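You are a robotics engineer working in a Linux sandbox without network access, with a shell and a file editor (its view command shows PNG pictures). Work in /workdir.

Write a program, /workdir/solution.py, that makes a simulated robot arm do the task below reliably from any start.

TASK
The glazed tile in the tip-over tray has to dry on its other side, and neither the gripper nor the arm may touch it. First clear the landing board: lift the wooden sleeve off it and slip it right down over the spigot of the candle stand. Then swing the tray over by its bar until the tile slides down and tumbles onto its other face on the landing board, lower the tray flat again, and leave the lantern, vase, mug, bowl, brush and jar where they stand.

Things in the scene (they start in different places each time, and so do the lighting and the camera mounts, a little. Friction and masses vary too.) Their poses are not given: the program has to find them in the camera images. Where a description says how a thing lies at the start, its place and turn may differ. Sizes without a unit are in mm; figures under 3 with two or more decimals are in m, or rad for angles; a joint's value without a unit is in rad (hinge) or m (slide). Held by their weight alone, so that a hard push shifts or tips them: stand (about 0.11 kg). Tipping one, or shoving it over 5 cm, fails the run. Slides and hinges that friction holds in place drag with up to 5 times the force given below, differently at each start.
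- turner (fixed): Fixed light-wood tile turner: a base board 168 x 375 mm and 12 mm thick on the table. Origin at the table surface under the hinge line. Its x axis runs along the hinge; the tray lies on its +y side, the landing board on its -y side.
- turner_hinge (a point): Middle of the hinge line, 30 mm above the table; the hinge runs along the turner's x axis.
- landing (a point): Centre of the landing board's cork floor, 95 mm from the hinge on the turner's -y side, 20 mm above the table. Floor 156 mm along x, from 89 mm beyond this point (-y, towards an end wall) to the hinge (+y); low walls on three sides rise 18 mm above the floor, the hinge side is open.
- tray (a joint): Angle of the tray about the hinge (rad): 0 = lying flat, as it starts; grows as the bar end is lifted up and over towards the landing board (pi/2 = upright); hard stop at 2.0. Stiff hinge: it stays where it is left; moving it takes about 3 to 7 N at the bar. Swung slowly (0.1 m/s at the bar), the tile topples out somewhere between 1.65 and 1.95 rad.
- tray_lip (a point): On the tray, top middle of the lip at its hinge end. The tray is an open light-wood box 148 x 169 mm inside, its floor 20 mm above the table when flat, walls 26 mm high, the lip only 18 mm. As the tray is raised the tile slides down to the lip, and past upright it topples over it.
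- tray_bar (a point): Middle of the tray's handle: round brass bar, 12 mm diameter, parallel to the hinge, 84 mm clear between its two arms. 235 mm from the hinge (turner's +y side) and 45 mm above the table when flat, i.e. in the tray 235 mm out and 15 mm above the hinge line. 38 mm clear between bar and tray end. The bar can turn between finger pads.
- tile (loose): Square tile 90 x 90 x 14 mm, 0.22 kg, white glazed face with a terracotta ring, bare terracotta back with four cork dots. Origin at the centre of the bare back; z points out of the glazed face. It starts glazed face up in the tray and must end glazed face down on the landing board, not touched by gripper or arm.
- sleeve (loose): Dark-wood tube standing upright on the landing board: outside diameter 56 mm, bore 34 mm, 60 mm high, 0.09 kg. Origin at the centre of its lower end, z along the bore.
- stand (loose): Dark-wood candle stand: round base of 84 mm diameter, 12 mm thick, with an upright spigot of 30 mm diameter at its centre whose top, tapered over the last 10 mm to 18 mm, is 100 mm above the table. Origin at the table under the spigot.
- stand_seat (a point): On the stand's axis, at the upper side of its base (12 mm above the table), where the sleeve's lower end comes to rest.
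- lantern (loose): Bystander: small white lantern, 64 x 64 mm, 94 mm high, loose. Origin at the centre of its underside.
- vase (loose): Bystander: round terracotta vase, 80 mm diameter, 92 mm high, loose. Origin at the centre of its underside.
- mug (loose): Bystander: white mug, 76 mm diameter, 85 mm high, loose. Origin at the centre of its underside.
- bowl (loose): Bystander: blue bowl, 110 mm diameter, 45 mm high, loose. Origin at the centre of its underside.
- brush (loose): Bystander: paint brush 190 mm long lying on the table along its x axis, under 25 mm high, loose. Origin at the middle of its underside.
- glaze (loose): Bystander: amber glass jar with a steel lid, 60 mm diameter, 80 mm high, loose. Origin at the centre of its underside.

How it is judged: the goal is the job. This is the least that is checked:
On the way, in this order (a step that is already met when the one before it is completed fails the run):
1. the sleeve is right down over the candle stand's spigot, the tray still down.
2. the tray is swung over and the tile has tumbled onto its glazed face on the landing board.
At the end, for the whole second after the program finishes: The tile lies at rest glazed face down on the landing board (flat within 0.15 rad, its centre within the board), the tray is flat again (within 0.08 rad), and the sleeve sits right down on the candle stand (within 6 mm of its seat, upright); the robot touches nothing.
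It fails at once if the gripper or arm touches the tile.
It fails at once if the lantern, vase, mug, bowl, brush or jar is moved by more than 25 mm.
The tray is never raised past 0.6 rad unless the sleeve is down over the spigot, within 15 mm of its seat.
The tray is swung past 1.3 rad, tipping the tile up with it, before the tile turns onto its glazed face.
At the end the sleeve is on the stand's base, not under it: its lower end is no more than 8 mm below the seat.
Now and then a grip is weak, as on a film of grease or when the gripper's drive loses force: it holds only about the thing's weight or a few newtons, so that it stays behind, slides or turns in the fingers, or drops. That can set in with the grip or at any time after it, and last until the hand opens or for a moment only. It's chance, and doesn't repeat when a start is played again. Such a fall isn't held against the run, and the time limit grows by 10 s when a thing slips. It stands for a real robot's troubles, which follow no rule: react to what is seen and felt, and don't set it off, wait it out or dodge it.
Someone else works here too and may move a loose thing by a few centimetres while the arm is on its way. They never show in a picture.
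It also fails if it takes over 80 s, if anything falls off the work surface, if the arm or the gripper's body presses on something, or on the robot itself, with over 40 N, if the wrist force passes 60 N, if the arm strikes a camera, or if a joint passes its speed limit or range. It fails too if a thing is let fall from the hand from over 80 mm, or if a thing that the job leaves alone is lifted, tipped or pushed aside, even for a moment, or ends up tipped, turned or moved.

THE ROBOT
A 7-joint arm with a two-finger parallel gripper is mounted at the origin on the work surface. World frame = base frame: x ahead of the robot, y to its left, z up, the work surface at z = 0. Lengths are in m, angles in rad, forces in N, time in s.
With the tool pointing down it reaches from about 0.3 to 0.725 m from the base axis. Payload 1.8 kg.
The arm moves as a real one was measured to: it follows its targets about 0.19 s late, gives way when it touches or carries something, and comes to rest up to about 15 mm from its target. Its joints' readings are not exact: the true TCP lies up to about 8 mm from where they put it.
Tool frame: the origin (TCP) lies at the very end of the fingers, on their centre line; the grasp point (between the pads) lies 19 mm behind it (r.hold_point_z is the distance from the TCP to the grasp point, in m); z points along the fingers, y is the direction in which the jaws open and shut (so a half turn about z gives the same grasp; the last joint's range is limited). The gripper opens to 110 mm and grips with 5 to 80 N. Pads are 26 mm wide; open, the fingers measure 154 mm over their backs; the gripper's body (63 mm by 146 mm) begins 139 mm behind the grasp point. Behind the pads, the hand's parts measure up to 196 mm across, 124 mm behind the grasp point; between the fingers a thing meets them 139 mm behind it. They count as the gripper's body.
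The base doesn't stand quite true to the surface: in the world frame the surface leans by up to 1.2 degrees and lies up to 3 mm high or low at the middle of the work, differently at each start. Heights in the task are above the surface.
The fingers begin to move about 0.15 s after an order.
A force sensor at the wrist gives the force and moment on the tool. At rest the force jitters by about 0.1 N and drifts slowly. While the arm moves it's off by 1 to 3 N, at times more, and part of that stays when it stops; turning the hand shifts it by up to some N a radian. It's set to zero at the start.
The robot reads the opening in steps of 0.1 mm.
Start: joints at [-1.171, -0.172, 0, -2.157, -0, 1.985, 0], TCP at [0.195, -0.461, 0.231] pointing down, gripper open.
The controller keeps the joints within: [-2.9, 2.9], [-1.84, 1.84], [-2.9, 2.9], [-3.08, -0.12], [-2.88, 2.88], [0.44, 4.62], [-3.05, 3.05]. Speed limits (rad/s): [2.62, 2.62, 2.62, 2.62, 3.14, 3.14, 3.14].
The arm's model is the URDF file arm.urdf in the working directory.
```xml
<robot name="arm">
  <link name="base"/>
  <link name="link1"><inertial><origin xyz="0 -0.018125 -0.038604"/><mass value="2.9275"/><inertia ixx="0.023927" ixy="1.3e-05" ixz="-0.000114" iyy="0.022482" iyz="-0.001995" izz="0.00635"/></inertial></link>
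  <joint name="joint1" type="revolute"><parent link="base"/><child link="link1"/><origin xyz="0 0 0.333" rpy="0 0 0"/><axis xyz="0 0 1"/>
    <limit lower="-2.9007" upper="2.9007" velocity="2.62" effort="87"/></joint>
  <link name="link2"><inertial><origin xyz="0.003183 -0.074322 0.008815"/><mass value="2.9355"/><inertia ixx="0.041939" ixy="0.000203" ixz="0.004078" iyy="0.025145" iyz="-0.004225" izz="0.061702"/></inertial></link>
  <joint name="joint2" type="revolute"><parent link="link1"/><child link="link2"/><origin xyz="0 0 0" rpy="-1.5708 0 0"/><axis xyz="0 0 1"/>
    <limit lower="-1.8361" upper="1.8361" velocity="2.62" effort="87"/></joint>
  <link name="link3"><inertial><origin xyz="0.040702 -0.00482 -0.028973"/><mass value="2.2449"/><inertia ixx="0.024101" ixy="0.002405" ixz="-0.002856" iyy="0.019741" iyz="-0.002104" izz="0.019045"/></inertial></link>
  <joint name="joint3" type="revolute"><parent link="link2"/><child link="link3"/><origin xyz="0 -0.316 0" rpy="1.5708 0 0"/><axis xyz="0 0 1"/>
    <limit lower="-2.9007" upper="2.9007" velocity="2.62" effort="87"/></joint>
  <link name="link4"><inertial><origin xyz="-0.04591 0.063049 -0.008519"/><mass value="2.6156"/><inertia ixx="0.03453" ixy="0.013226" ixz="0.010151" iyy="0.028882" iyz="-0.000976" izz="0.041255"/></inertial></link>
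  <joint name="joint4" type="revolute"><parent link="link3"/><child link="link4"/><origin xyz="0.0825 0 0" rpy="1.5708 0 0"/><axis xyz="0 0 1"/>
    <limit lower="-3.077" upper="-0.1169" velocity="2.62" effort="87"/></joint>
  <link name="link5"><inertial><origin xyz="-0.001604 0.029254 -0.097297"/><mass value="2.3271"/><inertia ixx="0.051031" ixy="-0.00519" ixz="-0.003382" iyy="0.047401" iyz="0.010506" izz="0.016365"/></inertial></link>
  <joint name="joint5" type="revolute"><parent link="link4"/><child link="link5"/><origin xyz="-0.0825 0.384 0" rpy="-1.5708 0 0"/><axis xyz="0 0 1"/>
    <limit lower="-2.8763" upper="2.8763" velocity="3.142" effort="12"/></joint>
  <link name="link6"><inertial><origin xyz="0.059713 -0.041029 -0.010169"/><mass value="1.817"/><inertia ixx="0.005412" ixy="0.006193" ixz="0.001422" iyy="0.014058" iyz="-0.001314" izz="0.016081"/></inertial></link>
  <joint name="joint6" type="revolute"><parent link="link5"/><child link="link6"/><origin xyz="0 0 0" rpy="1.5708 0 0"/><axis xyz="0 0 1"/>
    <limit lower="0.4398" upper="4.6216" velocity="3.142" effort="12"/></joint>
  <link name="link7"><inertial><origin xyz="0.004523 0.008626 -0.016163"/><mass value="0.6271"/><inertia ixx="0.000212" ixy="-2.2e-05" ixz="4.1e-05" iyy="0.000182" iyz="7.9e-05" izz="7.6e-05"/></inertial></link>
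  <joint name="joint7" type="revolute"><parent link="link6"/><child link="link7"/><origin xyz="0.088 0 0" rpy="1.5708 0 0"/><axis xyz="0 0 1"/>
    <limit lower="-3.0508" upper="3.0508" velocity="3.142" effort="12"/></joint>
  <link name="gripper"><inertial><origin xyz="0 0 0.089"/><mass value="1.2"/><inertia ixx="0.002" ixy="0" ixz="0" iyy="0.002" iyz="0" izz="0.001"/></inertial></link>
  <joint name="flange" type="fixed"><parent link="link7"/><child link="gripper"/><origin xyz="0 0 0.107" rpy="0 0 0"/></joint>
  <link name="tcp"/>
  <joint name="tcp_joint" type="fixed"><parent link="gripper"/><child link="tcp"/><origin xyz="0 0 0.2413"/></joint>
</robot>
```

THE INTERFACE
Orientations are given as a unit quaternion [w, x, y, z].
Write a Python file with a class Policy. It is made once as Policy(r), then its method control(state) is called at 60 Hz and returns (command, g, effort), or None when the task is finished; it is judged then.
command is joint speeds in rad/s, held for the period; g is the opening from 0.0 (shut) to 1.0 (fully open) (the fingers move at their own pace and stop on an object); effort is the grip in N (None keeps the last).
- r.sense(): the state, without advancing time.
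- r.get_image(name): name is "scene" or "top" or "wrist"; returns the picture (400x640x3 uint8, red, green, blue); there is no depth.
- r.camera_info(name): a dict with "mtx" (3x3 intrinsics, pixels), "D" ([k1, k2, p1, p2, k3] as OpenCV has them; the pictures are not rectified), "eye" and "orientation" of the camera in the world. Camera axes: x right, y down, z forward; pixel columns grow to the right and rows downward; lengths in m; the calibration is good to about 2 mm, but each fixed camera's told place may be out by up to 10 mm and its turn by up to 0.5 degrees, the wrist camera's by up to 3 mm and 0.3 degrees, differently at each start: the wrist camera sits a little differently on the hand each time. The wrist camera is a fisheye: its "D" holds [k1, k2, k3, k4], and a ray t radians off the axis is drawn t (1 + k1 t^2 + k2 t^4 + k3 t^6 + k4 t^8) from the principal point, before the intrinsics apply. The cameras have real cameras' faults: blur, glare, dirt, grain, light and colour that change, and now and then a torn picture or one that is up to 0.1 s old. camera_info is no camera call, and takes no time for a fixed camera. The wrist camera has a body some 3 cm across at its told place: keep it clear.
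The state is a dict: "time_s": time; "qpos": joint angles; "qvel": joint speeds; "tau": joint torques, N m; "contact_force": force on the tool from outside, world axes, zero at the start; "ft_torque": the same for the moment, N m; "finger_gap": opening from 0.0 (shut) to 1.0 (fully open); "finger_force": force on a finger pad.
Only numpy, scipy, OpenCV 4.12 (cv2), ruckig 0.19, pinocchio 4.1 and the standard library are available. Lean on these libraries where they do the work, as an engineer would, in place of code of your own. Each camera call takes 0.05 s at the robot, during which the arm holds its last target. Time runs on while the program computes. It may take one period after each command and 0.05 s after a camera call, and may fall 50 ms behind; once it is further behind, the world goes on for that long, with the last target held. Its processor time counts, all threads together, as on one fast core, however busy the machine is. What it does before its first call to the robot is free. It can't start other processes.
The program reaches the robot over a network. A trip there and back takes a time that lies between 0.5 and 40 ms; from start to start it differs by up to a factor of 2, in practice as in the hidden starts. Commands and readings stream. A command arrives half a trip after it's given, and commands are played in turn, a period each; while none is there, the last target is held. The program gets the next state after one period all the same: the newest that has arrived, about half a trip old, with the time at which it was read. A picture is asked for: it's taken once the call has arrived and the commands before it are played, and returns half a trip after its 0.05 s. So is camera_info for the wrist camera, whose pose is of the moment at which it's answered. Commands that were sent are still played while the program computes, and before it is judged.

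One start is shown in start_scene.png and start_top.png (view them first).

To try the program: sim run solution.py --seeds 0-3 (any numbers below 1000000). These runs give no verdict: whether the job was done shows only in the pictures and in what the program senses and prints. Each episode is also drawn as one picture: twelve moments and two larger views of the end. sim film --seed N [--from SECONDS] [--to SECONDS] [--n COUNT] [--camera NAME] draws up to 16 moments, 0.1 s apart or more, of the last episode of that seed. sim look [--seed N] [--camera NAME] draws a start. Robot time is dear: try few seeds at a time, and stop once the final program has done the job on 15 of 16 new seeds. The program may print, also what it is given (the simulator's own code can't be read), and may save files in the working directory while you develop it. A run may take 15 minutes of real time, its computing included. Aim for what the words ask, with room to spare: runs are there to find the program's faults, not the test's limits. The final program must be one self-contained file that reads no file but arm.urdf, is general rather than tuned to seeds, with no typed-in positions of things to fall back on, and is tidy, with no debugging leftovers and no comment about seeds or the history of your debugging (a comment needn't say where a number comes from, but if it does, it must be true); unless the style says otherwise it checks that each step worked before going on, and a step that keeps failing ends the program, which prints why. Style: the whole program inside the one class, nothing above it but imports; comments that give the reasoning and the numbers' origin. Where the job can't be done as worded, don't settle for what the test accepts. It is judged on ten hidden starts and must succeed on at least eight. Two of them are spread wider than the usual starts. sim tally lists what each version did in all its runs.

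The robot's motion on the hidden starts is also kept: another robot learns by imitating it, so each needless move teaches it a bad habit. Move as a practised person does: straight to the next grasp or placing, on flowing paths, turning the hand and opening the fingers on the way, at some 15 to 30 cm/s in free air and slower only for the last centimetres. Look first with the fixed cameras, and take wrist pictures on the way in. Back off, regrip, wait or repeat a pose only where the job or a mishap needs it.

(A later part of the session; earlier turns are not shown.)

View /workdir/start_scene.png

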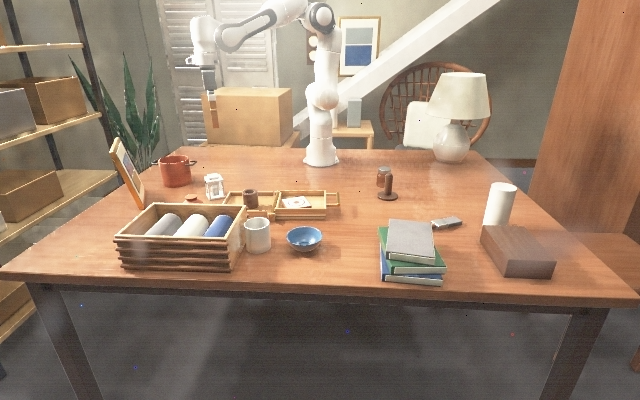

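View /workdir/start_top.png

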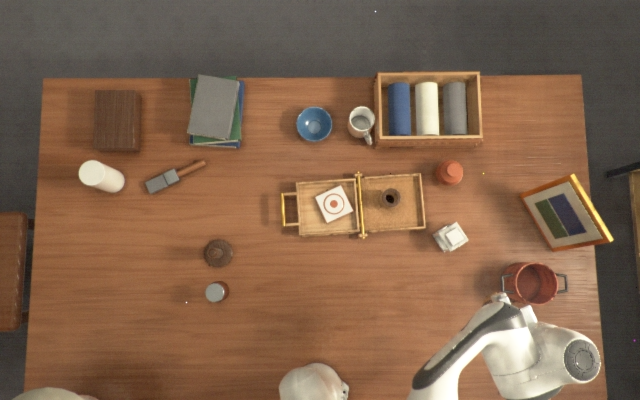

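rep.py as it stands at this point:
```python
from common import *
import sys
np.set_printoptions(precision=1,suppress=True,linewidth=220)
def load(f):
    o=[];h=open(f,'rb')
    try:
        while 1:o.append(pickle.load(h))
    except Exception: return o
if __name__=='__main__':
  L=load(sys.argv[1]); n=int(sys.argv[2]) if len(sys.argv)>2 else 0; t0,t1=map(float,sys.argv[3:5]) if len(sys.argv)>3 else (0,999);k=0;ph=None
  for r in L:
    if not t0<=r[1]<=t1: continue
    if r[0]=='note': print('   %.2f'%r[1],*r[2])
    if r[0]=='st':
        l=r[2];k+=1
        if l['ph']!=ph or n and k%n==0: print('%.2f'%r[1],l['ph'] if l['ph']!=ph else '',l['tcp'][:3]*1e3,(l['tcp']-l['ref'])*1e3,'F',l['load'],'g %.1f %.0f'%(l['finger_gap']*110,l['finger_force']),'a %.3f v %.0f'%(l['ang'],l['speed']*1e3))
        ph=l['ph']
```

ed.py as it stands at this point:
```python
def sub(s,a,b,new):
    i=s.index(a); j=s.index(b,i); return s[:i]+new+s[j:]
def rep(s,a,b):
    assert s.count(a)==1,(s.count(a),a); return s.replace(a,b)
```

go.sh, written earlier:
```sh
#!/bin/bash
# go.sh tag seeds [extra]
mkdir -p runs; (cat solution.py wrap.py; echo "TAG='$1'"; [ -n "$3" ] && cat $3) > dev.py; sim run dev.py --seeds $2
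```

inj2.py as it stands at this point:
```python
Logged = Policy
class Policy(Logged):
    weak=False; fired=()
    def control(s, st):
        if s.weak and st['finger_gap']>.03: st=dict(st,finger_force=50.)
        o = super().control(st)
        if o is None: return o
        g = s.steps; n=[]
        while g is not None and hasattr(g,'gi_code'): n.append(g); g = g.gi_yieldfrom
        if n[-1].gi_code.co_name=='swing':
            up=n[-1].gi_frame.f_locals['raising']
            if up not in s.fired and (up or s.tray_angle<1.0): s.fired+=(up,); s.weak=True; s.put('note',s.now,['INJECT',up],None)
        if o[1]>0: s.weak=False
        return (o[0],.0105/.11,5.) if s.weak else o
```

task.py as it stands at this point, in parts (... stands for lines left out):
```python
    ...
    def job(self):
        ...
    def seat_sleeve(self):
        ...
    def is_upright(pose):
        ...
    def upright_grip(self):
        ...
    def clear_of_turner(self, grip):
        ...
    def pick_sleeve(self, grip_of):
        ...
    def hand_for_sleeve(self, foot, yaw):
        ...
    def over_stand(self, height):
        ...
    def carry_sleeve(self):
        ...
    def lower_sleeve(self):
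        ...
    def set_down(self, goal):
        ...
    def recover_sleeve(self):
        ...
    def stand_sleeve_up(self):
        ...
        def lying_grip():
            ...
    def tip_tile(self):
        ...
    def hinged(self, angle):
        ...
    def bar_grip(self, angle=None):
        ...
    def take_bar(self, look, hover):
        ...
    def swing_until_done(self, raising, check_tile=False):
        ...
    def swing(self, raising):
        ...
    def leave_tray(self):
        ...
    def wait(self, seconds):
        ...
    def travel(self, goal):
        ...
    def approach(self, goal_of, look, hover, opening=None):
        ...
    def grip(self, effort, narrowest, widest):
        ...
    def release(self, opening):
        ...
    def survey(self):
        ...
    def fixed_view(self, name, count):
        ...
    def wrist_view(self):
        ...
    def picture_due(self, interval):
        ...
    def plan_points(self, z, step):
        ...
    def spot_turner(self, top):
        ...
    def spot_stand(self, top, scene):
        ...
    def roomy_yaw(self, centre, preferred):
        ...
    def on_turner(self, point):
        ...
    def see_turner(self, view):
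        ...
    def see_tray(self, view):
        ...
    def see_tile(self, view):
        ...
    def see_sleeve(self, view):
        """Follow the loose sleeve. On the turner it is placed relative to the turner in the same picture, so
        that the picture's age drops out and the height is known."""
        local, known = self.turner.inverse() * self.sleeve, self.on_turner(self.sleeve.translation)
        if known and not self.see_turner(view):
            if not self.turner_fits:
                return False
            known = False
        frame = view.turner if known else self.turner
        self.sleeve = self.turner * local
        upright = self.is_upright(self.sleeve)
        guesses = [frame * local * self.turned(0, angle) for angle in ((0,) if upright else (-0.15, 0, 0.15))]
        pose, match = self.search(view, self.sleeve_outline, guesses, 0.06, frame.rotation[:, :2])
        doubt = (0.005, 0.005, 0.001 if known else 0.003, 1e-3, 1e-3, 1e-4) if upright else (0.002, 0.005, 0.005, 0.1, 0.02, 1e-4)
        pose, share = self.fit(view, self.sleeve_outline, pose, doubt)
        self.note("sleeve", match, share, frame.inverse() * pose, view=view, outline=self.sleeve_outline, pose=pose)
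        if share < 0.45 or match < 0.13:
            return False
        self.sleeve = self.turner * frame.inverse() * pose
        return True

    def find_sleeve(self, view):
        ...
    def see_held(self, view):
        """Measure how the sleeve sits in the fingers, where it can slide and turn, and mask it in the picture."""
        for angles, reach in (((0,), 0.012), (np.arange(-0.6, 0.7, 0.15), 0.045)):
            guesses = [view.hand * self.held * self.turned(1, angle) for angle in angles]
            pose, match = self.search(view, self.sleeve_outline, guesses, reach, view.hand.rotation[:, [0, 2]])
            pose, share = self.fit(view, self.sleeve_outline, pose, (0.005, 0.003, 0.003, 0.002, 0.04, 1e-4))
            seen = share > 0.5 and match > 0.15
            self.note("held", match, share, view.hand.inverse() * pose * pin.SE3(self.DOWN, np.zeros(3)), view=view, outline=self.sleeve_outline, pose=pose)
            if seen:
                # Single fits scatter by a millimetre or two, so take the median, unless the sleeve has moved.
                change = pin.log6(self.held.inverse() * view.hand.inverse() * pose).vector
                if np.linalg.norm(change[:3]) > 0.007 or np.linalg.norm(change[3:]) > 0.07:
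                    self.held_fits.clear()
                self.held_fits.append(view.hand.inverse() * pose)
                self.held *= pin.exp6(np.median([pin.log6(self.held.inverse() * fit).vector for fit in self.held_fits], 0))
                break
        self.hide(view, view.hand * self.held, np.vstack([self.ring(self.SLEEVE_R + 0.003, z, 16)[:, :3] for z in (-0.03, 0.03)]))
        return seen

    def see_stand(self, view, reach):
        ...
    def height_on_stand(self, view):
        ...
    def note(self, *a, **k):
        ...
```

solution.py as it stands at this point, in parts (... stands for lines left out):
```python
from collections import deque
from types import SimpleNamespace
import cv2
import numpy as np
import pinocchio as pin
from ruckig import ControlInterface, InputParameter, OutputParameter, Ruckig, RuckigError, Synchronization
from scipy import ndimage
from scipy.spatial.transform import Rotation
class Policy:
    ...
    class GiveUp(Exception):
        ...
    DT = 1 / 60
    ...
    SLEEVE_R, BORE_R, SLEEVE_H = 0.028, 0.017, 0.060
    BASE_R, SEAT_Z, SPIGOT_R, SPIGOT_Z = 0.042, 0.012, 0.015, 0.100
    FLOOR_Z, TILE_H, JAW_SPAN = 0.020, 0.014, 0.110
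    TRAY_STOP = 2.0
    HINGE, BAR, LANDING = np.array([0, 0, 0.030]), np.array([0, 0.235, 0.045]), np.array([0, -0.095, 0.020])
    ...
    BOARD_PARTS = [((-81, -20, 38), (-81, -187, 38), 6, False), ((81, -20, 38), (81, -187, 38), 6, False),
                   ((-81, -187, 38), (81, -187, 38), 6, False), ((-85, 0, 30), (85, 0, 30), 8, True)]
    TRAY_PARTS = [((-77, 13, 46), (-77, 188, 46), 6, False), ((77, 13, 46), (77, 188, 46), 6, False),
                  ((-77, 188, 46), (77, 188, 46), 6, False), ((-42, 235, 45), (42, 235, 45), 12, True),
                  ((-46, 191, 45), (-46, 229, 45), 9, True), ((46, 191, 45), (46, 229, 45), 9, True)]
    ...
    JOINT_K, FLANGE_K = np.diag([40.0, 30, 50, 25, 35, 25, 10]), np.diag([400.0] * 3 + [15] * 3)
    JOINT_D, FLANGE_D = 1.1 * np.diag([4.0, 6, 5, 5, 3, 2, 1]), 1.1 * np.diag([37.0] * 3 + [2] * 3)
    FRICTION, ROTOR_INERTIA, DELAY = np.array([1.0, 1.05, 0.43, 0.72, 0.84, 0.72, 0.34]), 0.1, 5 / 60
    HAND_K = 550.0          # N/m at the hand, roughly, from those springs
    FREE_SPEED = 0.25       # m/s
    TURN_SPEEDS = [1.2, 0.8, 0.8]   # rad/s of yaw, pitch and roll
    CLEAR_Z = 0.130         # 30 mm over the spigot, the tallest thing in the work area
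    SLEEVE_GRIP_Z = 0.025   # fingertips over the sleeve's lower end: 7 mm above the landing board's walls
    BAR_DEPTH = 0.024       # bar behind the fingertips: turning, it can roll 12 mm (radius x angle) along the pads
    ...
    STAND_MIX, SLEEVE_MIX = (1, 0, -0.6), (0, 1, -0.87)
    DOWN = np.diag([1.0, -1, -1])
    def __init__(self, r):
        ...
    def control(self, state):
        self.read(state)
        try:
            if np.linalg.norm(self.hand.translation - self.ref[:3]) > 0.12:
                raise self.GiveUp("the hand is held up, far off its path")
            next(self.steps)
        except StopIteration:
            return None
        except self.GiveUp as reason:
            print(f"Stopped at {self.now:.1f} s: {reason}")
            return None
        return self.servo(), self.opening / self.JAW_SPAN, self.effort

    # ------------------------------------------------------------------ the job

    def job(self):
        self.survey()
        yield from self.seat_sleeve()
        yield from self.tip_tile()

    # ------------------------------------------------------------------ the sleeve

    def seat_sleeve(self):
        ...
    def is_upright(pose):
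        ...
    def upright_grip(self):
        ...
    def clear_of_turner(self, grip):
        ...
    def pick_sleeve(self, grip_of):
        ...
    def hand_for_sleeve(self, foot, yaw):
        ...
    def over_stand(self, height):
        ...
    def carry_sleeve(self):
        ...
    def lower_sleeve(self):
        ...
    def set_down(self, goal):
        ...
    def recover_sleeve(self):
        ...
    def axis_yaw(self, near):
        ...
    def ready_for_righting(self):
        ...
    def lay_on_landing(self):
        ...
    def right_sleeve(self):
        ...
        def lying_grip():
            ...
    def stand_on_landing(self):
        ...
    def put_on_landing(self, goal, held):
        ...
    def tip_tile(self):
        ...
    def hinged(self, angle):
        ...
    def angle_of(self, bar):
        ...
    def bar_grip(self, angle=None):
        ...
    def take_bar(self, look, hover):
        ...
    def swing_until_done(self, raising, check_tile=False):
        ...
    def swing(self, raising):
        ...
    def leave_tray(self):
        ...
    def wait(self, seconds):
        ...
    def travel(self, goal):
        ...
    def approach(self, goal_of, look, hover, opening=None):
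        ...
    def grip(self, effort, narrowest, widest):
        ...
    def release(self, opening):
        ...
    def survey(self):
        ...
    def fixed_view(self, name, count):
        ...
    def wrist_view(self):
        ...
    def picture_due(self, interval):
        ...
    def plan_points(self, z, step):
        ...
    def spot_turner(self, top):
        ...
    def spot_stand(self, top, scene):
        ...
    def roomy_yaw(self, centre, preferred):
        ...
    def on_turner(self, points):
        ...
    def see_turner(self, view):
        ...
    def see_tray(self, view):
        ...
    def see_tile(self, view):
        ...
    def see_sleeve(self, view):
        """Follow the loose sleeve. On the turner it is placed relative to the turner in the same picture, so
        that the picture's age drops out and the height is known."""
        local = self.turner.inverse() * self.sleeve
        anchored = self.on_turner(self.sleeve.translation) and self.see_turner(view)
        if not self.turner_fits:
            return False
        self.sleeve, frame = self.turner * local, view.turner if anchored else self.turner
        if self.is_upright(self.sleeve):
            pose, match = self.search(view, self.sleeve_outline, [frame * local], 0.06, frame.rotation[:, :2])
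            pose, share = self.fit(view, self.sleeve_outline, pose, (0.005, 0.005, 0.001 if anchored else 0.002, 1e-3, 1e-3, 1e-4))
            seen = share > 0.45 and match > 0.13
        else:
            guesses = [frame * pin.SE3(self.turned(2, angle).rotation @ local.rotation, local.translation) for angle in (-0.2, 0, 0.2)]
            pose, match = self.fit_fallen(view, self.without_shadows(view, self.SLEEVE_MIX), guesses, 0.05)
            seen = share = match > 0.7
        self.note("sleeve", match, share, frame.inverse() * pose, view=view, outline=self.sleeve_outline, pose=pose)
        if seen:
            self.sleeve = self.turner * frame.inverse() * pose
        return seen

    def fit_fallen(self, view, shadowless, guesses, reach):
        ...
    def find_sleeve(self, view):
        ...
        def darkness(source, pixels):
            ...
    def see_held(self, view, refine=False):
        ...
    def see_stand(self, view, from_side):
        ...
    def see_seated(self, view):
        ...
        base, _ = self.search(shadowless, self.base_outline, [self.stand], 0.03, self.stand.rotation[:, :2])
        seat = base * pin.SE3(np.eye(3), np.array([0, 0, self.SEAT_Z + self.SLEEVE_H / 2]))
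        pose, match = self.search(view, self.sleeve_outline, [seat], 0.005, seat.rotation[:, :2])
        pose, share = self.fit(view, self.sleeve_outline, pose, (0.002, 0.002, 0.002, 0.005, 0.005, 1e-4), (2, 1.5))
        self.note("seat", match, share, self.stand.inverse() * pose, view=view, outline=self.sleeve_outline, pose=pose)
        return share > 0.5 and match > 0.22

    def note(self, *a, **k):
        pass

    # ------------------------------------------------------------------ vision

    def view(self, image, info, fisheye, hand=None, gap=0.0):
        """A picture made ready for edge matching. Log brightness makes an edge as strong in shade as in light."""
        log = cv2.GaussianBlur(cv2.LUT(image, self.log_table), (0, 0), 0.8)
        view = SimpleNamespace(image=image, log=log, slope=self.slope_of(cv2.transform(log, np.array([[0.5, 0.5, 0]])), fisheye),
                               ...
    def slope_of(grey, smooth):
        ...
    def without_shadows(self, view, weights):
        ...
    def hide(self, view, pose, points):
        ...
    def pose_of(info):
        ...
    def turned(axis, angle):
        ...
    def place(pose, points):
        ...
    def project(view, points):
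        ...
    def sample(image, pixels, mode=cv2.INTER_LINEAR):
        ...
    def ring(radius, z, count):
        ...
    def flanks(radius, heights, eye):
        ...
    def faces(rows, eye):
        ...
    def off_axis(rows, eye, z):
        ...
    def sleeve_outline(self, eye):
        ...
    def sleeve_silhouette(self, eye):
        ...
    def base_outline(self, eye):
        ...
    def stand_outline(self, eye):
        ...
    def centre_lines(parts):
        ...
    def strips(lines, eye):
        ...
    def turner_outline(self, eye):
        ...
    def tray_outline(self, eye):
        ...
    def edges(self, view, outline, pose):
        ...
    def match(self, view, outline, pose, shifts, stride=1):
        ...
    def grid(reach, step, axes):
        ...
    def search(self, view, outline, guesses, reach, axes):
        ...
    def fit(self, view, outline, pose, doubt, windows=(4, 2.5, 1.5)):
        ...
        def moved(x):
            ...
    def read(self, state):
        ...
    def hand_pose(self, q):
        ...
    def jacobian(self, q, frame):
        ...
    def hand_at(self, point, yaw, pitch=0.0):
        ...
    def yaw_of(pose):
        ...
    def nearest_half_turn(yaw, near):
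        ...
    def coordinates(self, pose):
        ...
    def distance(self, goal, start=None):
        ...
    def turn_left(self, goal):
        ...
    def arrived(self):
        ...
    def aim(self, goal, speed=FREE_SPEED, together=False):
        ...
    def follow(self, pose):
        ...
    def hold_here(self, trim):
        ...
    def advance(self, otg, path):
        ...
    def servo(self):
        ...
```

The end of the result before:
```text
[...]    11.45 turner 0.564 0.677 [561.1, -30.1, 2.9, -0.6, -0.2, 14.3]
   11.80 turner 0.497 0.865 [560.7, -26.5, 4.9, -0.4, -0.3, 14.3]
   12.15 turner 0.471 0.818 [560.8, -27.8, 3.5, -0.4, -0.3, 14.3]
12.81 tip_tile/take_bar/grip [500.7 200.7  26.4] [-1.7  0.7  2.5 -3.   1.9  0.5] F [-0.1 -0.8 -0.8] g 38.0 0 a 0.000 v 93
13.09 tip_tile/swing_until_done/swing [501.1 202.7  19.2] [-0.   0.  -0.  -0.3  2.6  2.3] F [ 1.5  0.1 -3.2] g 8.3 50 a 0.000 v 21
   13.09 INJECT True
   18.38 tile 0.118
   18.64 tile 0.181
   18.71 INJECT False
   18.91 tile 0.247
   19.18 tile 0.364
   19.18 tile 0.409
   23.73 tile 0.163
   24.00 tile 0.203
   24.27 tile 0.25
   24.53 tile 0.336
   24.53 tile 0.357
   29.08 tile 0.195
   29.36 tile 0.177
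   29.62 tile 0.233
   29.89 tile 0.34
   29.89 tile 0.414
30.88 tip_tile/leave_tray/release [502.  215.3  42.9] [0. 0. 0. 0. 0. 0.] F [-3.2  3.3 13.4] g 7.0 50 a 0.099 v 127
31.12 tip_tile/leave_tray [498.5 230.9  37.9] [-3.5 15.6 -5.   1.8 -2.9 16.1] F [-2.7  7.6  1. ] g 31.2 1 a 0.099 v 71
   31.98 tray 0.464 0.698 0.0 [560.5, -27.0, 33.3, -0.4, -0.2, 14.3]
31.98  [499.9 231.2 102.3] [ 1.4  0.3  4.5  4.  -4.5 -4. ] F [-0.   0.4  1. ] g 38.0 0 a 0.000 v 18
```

```bash
cd /workdir && sed -i 's|return (o\[0\],.0105/.11,5.) if s.weak else o|return (o[0],0. if len(s.fired)==1 and s.tray_angle>.13 else .0112/.11,5.) if s.weak else o|' inj2.py && ./go.sh jG 14-15 inj2.py 2>&1 | tail -12; for f in runs/jG_*; do python rep.py $f 0 12.7 99 | cut -c1-150; done
```

```text
seed 14: ran (25.99 s, 0.17 s of it while the program computed)
  peaks (forces smoothed over 0.04 s; joint_speed as a share of its limit): {'wrist_N': 17.12, 'joint_speed': 0.2}
  printed:
    runs/jG_1799220936949608681.pkl
seed 15: ran (26.0 s, 0.23 s of it while the program computed)
  peaks (forces smoothed over 0.04 s; joint_speed as a share of its limit): {'wrist_N': 14.46, 'joint_speed': 0.33}
  printed:
    runs/jG_1799220936980294158.pkl
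seed 14 drawn, picture: /workdir/pics/film_52_14.png
seed 15 drawn, picture: /workdir/pics/film_52_15.png
2 run
12.71 tip_tile/take_bar/approach [500.7 201.1  42.9] [-1.2  1.3  9.9 -3.7  0.6  1. ] F [-0.1 -1.2  0.2] g 38.0 0 a 0.000 v 135
12.86 tip_tile/take_bar/grip [500.9 200.8  25.5] [-1.4  0.8  2.2 -3.3  1.9  0.8] F [ 0.3 -0.8 -1. ] g 38.0 0 a 0.000 v 85
13.14 tip_tile/swing_until_done/swing [501.1 202.6  19.1] [-0.   0.  -0.  -0.5  2.3  2.1] F [ 1.5 -0.1 -2.6] g 8.3 50 a 0.000 v 19
   13.14 INJECT True
13.94 tip_tile/swing_until_done/release [508.8 184.1 106.5] [0. 0. 0. 0. 0. 0.] F [ 0.6 -0.1  0.9] g 1.7 0 a 0.366 v 217
14.22 tip_tile/swing_until_done/wait [512.1 180.9 114.8] [  3.3  -3.2   8.2  -3.  -13.6  -2.3] F [ 1.  -0.7  1.7] g 31.8 0 a 0.366 v 198
   14.82 tray 0.56 0.672 0.014 [560.4, -25.8, 31.9, 0.7, -0.1, 14.4]
14.82 tip_tile/swing_until_done/take_bar/approach [511.5 183.7 107.8] [ 2.7 -0.3  1.3 -1.8 -5.7 -2.6] F [ 0.2 -0.5  0.7] g 38.0 0 a 0.014 v 24
   15.18 tray 0.553 0.742 -0.021 [561.1, -28.6, 34.4, -2.0, -0.4, 14.4]
15.82 tip_tile/swing_until_done/take_bar/grip [502.6 197.2  20.3] [-0.8 -0.9  1.5  0.1  1.9  0.8] F [-0.5  1.  -1.4] g 38.0 0 a -0.021 v 89
16.11 tip_tile/swing_until_done/swing [501.  202.5  13.7] [-0.   0.  -0.   1.9  2.4  3.4] F [ 1.7  0.5 -3.5] g 8.3 50 a -0.021 v 28
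   21.09 tile 0.407
   21.36 tile 0.498
   21.43 INJECT False
23.56 tip_tile/leave_tray/release [498.3 202.2  -0.3] [0. 0. 0. 0. 0. 0.] F [ 0.6 -0.8  1.8] g 11.2 50 a -0.075 v 67
23.81 tip_tile/leave_tray [498.8 202.4   0.1] [ 0.5  0.3  0.4  1.3 -3.  -0.9] F [ 0.  -0.1  2. ] g 31.7 1 a -0.075 v 4
   24.64 tray 0.483 0.646 -0.018 [560.5, -26.9, 34.8, -1.8, -0.4, 14.4]
24.64  [500.  203.3  63.8] [ 1.1  0.8  3.7 -1.3 -4.8 -1.3] F [ 0.2 -0.2  1.3] g 38.0 0 a -0.018 v 18
12.70 tip_tile/take_bar/grip [584.8 329.3  30.6] [-1.5 -1.5  2.  -3.5 -0.9 -2.7] F [-0.1  1.1 -1.2] g 38.0 0 a 0.000 v 72
12.98 tip_tile/swing_until_done/swing [586.5 328.2  25.5] [ 0.   0.  -0.  -2.   1.3 -4.6] F [-0.2 -1.4 -0.7] g 8.3 50 a 0.000 v 8
   12.98 INJECT True
13.78 tip_tile/swing_until_done/release [582.6 309.7 112.9] [0. 0. 0. 0. 0. 0.] F [0.1 0.2 0.5] g 1.7 0 a 0.362 v 208
14.07 tip_tile/swing_until_done/wait [582.1 307.2 123.2] [-0.5 -2.4 10.3 -0.6 -6.5  8.4] F [-0.1 -0.1  2.6] g 31.8 0 a 0.362 v 179
   14.67 tray 0.52 0.879 0.006 [513.6, 107.5, 30.7, 1.7, -0.2, -18.4]
14.67 tip_tile/swing_until_done/take_bar/approach [585.  311.  115.3] [ 2.4  1.4  2.4 -4.6 -2.   6. ] F [-0.1  0.   1.2] g 38.0 0 a 0.006 v 10
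   15.02 tray 0.483 0.788 -0.004 [513.9, 107.4, 31.1, 1.0, -0.1, -18.3]
15.66 tip_tile/swing_until_done/take_bar/grip [586.  327.3  28.7] [-1.4 -2.1  1.   0.4  2.   0.3] F [-0.4  0.4 -1.5] g 38.0 0 a -0.004 v 101
15.94 tip_tile/swing_until_done/swing [586.1 328.3  22.3] [ 0.   0.  -0.   2.2  3.9 -8.4] F [-1.6 -0.9 -1.8] g 8.3 50 a -0.004 v 17
   20.88 tile 0.417
   21.14 tile 0.425
   21.21 INJECT False
   21.41 tile 0.373
   21.68 tile 0.475
   21.68 tile 0.918
23.57 tip_tile/leave_tray/release [585.8 330.    5.2] [0. 0. 0. 0. 0. 0.] F [-0.  -0.9  1.4] g 11.2 50 a -0.072 v 66
23.82 tip_tile/leave_tray [586.4 330.4   5.5] [ 0.5  0.4  0.3  0.5 -1.6  0.5] F [-0.  -0.3  2.1] g 31.7 1 a -0.072 v 5
   24.65 tray 0.476 0.905 0.021 [513.5, 107.6, 31.6, 2.3, -0.3, -18.3]
24.65  [588.  330.9  69.5] [ 1.6  0.5  4.  -1.7 -4.3  2.3] F [ 0.3 -0.5  1.3] g 38.0 0 a 0.021 v 15
```

```bash
cd /workdir && cp solution.py with_notes.py && python - <<'E'
import re
from ed import *
s=open('solution.py').read()
s=re.sub(r"^ *self\.note\(.*\n","",s,flags=re.M)
s=rep(s,"    def note(self, *a, **k):\n        pass\n\n","")
s=rep(s,"seen = share = match > 0.7","seen = match > 0.7")
open('solution.py','w').write(s)
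E
awk 'length>125{print NR": "$0}' solution.py; python -m pyflakes solution.py; python -m black --version; wc solution.py
```

```text
133:         return self.clear_of_turner(self.hand_at(self.sleeve.translation - (0, 0, self.SLEEVE_H / 2 - self.SLEEVE_GRIP_Z), self.sleeve_yaw))
152:         self.held = pin.SE3(pin.exp3(np.array([0, np.arctan2(-axis[0], -axis[2]), 0])) @ self.DOWN, local.translation * (1, 0, 1))
181:             if self.ref[2] > goal.translation[2] - 0.02 and self.picture_due(0.15 if away < 0.01 else 0.35 if away < 0.2 else 0.7):
186:             if len(sightings) == 2 and np.linalg.norm((sightings[0] - sightings[1])[:2]) < 0.0025 and self.distance(goal, self.hand) < 0.003:
280:             grip = self.hand_at(self.sleeve.translation, self.axis_yaw(self.yaw_of(self.turner) + np.pi / 2), np.radians(-35))
289:         return (yield from self.put_on_landing(self.hand_for_sleeve(self.place(self.turner, self.LANDING), self.sleeve_yaw), self.held))
293:         above = pin.SE3(goal.rotation, goal.translation + (0, 0, 0.045 if self.distance(goal) < 0.05 else self.CLEAR_Z - self.FLOOR_Z))
340:         return self.hand_at(self.place(self.turner, bar - (0, 0, self.BAR_DEPTH)), self.nearest_half_turn(self.yaw_of(self.turner), 0.0))
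345:             if (yield from self.approach(self.bar_grip, look, hover, opening=0.038)) and (yield from self.grip(50.0, 0.004, 0.016)):
383:             pace = (np.interp(lead, (1.2, 1.5, 1.9, 2.0), (0.18, 0.1, 0.1, 0.05)) if raising else np.interp(lead, (0.1, 0.5), (0.05, 0.22)))
444:             turned = self.turn_left(goal) < 0.2 or (above < 0.03 and away < 0.015 and abs(self.coordinates(goal)[3] - self.ref[3]) < 0.2)
497:         self.stand_yaw = self.sleeve_yaw = self.roomy_yaw(self.stand.translation, 0.5 * np.arctan2(*self.stand.translation[1::-1]))
511:         return self.view(image, self.lens, True, self.hand_pose(before["qpos"] + share * (after["qpos"] - before["qpos"])), self.gap)
533:             _, score, _, (column, row) = cv2.minMaxLoc(cv2.matchTemplate(ridges, drawing / np.float32(drawing.sum()), cv2.TM_CCORR))
544:         discs = np.concatenate([self.match(top, lambda eye: self.ring(self.BASE_R, 0.008, 24), origin, part - origin.translation)
556:             red = {side: self.sample(scene.log, self.project(scene, spigot + side * sideways))[..., 0] for side in (-0.022, -0.006, 0.006, 0.022)}
566:         points = np.r_[centre[:2], 0.055] + radii[:, None, None] * np.column_stack([-np.sin(angles), np.cos(angles), 0 * angles])
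607:         pose, match = self.search(view, self.tray_outline, [self.turner * hinge * self.turned(0, angle) for angle in angles], 0.009, self.turner.rotation[:, :2])
644:             pose, share = self.fit(view, self.sleeve_outline, pose, (0.005, 0.005, 0.001 if anchored else 0.002, 1e-3, 1e-3, 1e-4))
647:             guesses = [frame * pin.SE3(self.turned(2, angle).rotation @ local.rotation, local.translation) for angle in (-0.2, 0, 0.2)]
661:             pose, doubt = pose * self.turned(2, np.arctan2(pose.rotation[2, 1], pose.rotation[2, 0])), (0.001, 0.005, 0.005, 0.1, 0.02, 1e-4)
683:         points[..., 2] = 0.04 - (points - self.turner.translation)[..., :2] @ self.turner.rotation[:2, 2] + self.turner.translation[2]
686:         peaks = np.flatnonzero((dark == ndimage.maximum_filter(dark, 7)) & ~taken & (self.sample(view.clear, pixels, cv2.INTER_NEAREST) > 0)
687:                                & (np.linalg.norm(points, axis=2) < 0.75) & (np.linalg.norm((points - view.hand.translation)[..., :2], axis=2) < 0.3))
692:             floors = (0.0,) if off_turner.flat[peak] else (self.FLOOR_Z,) if y < 0 else (self.FLOOR_Z, self.FLOOR_Z + self.TILE_H)
694:                 guesses = [self.turner * pin.SE3(turn.rotation, np.array([x, y, floor + rise])) for turn in turns for floor in floors]
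714:             pose, match = self.search(view, self.sleeve_outline, [known * self.turned(1, angle) for angle in angles], reach, view.hand.rotation[:, [0, 2]])
721:         self.hide(view, view.hand * self.held, np.vstack([self.ring(self.SLEEVE_R + 0.003, z, 16)[:, :3] for z in (-0.03, 0.03)]))
728:         pose, share = self.fit(view, self.stand_outline, pose, (0.005, 0.005, 0.002 if from_side else 2e-4, 1e-3, 1e-3, 1e-4), (3, 2, 1.5))
749:         view = SimpleNamespace(image=image, log=log, slope=self.slope_of(cv2.transform(log, np.array([[0.5, 0.5, 0]])), fisheye),
888:         return np.vstack([np.column_stack([points + side * lines[:, 6:7] * across, along, side * across, -np.ones(len(lines))])
902:         pixels, ahead, beside = self.project(view, self.place(pose, [points, points + 1e-4 * rows[:, 3:6], points + 1e-4 * rows[:, 6:9]]))
1090:             self.v_model = np.linalg.solve(mass + self.DT * damping, mass @ self.v_model + self.DT * stiffness @ (self.drive - self.q_model))
 1107  7789 66370 solution.py
python3.13: No module named black
```

```bash
cd /workdir && cat > e23.py <<'E'
L=open('solution.py').read().split('\n')
R={
133:["foot = self.sleeve.translation - (0, 0, self.SLEEVE_H / 2)","return self.clear_of_turner(self.hand_at(foot + (0, 0, self.SLEEVE_GRIP_Z), self.sleeve_yaw))"],
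152:["pitch = self.turned(1, np.arctan2(-axis[0], -axis[2]))","self.held = pin.SE3(pitch.rotation @ self.DOWN, local.translation * (1, 0, 1))"],
181:["interval = 0.15 if away < 0.01 else 0.35 if away < 0.2 else 0.7","if self.ref[2] > goal.translation[2] - 0.02 and self.picture_due(interval):"],
186:["agreed = len(sightings) == 2 and np.linalg.norm((sightings[0] - sightings[1])[:2]) < 0.0025","if agreed and self.distance(goal, self.hand) < 0.003:"],
280:["yaw = self.axis_yaw(self.yaw_of(self.turner) + np.pi / 2)","grip = self.hand_at(self.sleeve.translation, yaw, np.radians(-35))"],
289:["goal = self.hand_for_sleeve(self.place(self.turner, self.LANDING), self.sleeve_yaw)","return (yield from self.put_on_landing(goal, self.held))"],
293:["lift = 0.045 if self.distance(goal) < 0.05 else self.CLEAR_Z - self.FLOOR_Z","above = pin.SE3(goal.rotation, goal.translation + (0, 0, lift))"],
340:["yaw = self.nearest_half_turn(self.yaw_of(self.turner), 0.0)","return self.hand_at(self.place(self.turner, bar - (0, 0, self.BAR_DEPTH)), yaw)"],
345:["astride = yield from self.approach(self.bar_grip, look, hover, opening=0.038)","if astride and (yield from self.grip(50.0, 0.004, 0.016)):"],
383:["angles, paces = ((1.2, 1.5, 1.9, 2.0), (0.18, 0.1, 0.1, 0.05)) if raising else ((0.1, 0.5), (0.05, 0.22))","pace = np.interp(lead, angles, paces)"],
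444:["yaw_left = abs(self.coordinates(goal)[3] - self.ref[3])","turned = self.turn_left(goal) < 0.2 or (above < 0.03 and away < 0.015 and yaw_left < 0.2)"],
497:["bearing = np.arctan2(*self.stand.translation[1::-1])","self.stand_yaw = self.sleeve_yaw = self.roomy_yaw(self.stand.translation, 0.5 * bearing)"],
511:['hand = self.hand_pose(before["qpos"] + share * (after["qpos"] - before["qpos"]))',"return self.view(image, self.lens, True, hand, self.gap)"],
533:["scores = cv2.matchTemplate(ridges, drawing / np.float32(drawing.sum()), cv2.TM_CCORR)","_, score, _, (column, row) = cv2.minMaxLoc(scores)"],
544:["rim = self.ring(self.BASE_R, 0.008, 24)","discs = np.concatenate([self.match(top, lambda eye: rim, origin, part - origin.translation)"],
556:["red = {side: self.sample(scene.log, self.project(scene, spigot + side * sideways))[..., 0]","       for side in (-0.022, -0.006, 0.006, 0.022)}"],
566:["outwards = np.column_stack([-np.sin(angles), np.cos(angles), 0 * angles])","points = np.r_[centre[:2], 0.055] + radii[:, None, None] * outwards"],
607:["guesses = [self.turner * hinge * self.turned(0, angle) for angle in angles]","pose, match = self.search(view, self.tray_outline, guesses, 0.009, self.turner.rotation[:, :2])"],
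644:["doubt = (0.005, 0.005, 0.001 if anchored else 0.002, 1e-3, 1e-3, 1e-4)","pose, share = self.fit(view, self.sleeve_outline, pose, doubt)"],
647:["guesses = [frame * pin.SE3(self.turned(2, angle).rotation @ local.rotation, local.translation)","           for angle in (-0.2, 0, 0.2)]"],
661:["pose = pose * self.turned(2, np.arctan2(pose.rotation[2, 1], pose.rotation[2, 0]))","doubt = (0.001, 0.005, 0.005, 0.1, 0.02, 1e-4)"],
683:["table = self.turner.translation[2] - (points - self.turner.translation)[..., :2] @ self.turner.rotation[:2, 2]","points[..., 2] = table + 0.04"],
686:["near = (np.linalg.norm(points, axis=2) < 0.75) & (np.linalg.norm((points - view.hand.translation)[..., :2], axis=2) < 0.3)".replace("near = (np.linalg.norm(points, axis=2) < 0.75) & (np.linalg.norm((points - view.hand.translation)[..., :2], axis=2) < 0.3)","from_hand = np.linalg.norm((points - view.hand.translation)[..., :2], axis=2)"),
     "near = (np.linalg.norm(points, axis=2) < 0.75) & (from_hand < 0.3)","in_sight = self.sample(view.clear, pixels, cv2.INTER_NEAREST) > 0","peaks = np.flatnonzero((dark == ndimage.maximum_filter(dark, 7)) & near & in_sight & ~taken)"],
687:[],
692:["turner_floors = (self.FLOOR_Z,) if y < 0 else (self.FLOOR_Z, self.FLOOR_Z + self.TILE_H)","floors = (0.0,) if off_turner.flat[peak] else turner_floors"],
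694:["guesses = [self.turner * pin.SE3(turn.rotation, np.array([x, y, floor + rise]))","           for turn in turns for floor in floors]"],
714:["guesses = [known * self.turned(1, angle) for angle in angles]","pose, match = self.search(view, self.sleeve_outline, guesses, reach, view.hand.rotation[:, [0, 2]])"],
721:["rims = [self.ring(self.SLEEVE_R + 0.003, z, 16)[:, :3] for z in (-self.SLEEVE_H / 2, self.SLEEVE_H / 2)]","self.hide(view, view.hand * self.held, np.vstack(rims))"],
728:["doubt = (0.005, 0.005, 0.002 if from_side else 2e-4, 1e-3, 1e-3, 1e-4)","pose, share = self.fit(view, self.stand_outline, pose, doubt, (3, 2, 1.5))"],
749:["grey = cv2.transform(log, np.array([[0.5, 0.5, 0]]))","view = SimpleNamespace(image=image, log=log, slope=self.slope_of(grey, fisheye),"],
888:["darker = -np.ones(len(lines))","return np.vstack([np.column_stack([points + side * lines[:, 6:7] * across, along, side * across, darker])"],
902:["nudged = [points, points + 1e-4 * rows[:, 3:6], points + 1e-4 * rows[:, 6:9]]","pixels, ahead, beside = self.project(view, self.place(pose, nudged))"],
1090:["momentum = mass @ self.v_model + self.DT * stiffness @ (self.drive - self.q_model)","self.v_model = np.linalg.solve(mass + self.DT * damping, momentum)"],
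}
o=[]
for i,l in enumerate(L,1):
    if i in R:
        ind=l[:len(l)-len(l.lstrip())]; o+=[ind+x for x in R[i]]
    else: o.append(l)
s='\n'.join(o)
from ed import *
s=rep(s,"""        except StopIteration:
            return None""","""        except StopIteration:
            print(f"Done at {self.now:.1f} s: sleeve seated, tile turned over, tray flat")
            return None""")
s=rep(s,"    # ------------------------------------------------------------------ the job\n\n","")
open('solution.py','w').write(s)
E
python e23.py; awk 'length>125{print NR": "$0}' solution.py; python -m pyflakes solution.py; grep -n -i "seed\|note\|debug" solution.py; python - <<'E'
import re,ast
s=open('/workdir/solution.py').read(); t=ast.parse(s)
print([type(n).__name__ for n in t.body])
for n in re.findall(r'def (\w+)',s)+re.findall(r'\b([A-Z_]{3,})\b',s):
    if len(re.findall(r'\b%s\b'%n,s))<2: print('single',n)
E
sim run solution.py --seeds 100-103
```

```text
['ImportFrom', 'ImportFrom', 'Import', 'Import', 'Import', 'ImportFrom', 'ImportFrom', 'ImportFrom', 'ClassDef']
single __init__
single LINE_AA
single TM_CCORR
single LUT
single INTER_LINEAR
single BORDER_REPLICATE
single LOCAL_WORLD_ALIGNED
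seed 100: ran (23.76 s, 0.23 s of it while the program computed)
  peaks (forces smoothed over 0.04 s; joint_speed as a share of its limit): {'wrist_N': 13.52, 'joint_speed': 0.27}
  printed:
    Done at 22.4 s: sleeve seated, tile turned over, tray flat
seed 101: ran (22.42 s, 0.25 s of it while the program computed)
  peaks (forces smoothed over 0.04 s; joint_speed as a share of its limit): {'wrist_N': 14.62, 'joint_speed': 0.17}
  printed:
    Done at 21.1 s: sleeve seated, tile turned over, tray flat
seed 102: ran (21.44 s, 0.22 s of it while the program computed)
  peaks (forces smoothed over 0.04 s; joint_speed as a share of its limit): {'wrist_N': 15.63, 'joint_speed': 0.36}; upsets: ['stand was moved 26 mm at 2.1 s']
  printed:
    Done at 20.1 s: sleeve seated, tile turned over, tray flat
seed 103: ran (24.83 s, 0.24 s of it while the program computed)
  peaks (forces smoothed over 0.04 s; joint_speed as a share of its limit): {'wrist_N': 15.54, 'joint_speed': 0.3}; upsets: ['stand was moved 18 mm at 6.2 s']
  printed:
    Done at 23.5 s: sleeve seated, tile turned over, tray flat
seed 100 drawn, picture: /workdir/pics/film_56_100.png
seed 101 drawn, picture: /workdir/pics/film_56_101.png
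seed 102 drawn, picture: /workdir/pics/film_56_102.png
seed 103 drawn, picture: /workdir/pics/film_56_103.png
4 run
```

View /workdir/pics/film_56_100.png

```bash
cd /workdir && cat > ends.py <<'E'
import cv2,glob,sys,os,numpy as np
ims=[]
for k in sys.argv[1:]:
    im=cv2.imread(max(glob.glob('pics/film_*_%s.png'%k),key=os.path.getmtime))[675:]
    cv2.putText(im,k,(5,45),0,1,(0,255,255),2); ims.append(im)
cv2.imwrite('ends.png',np.vstack(ims))
E
python ends.py 100 101 102 103
```

View /workdir/ends.png

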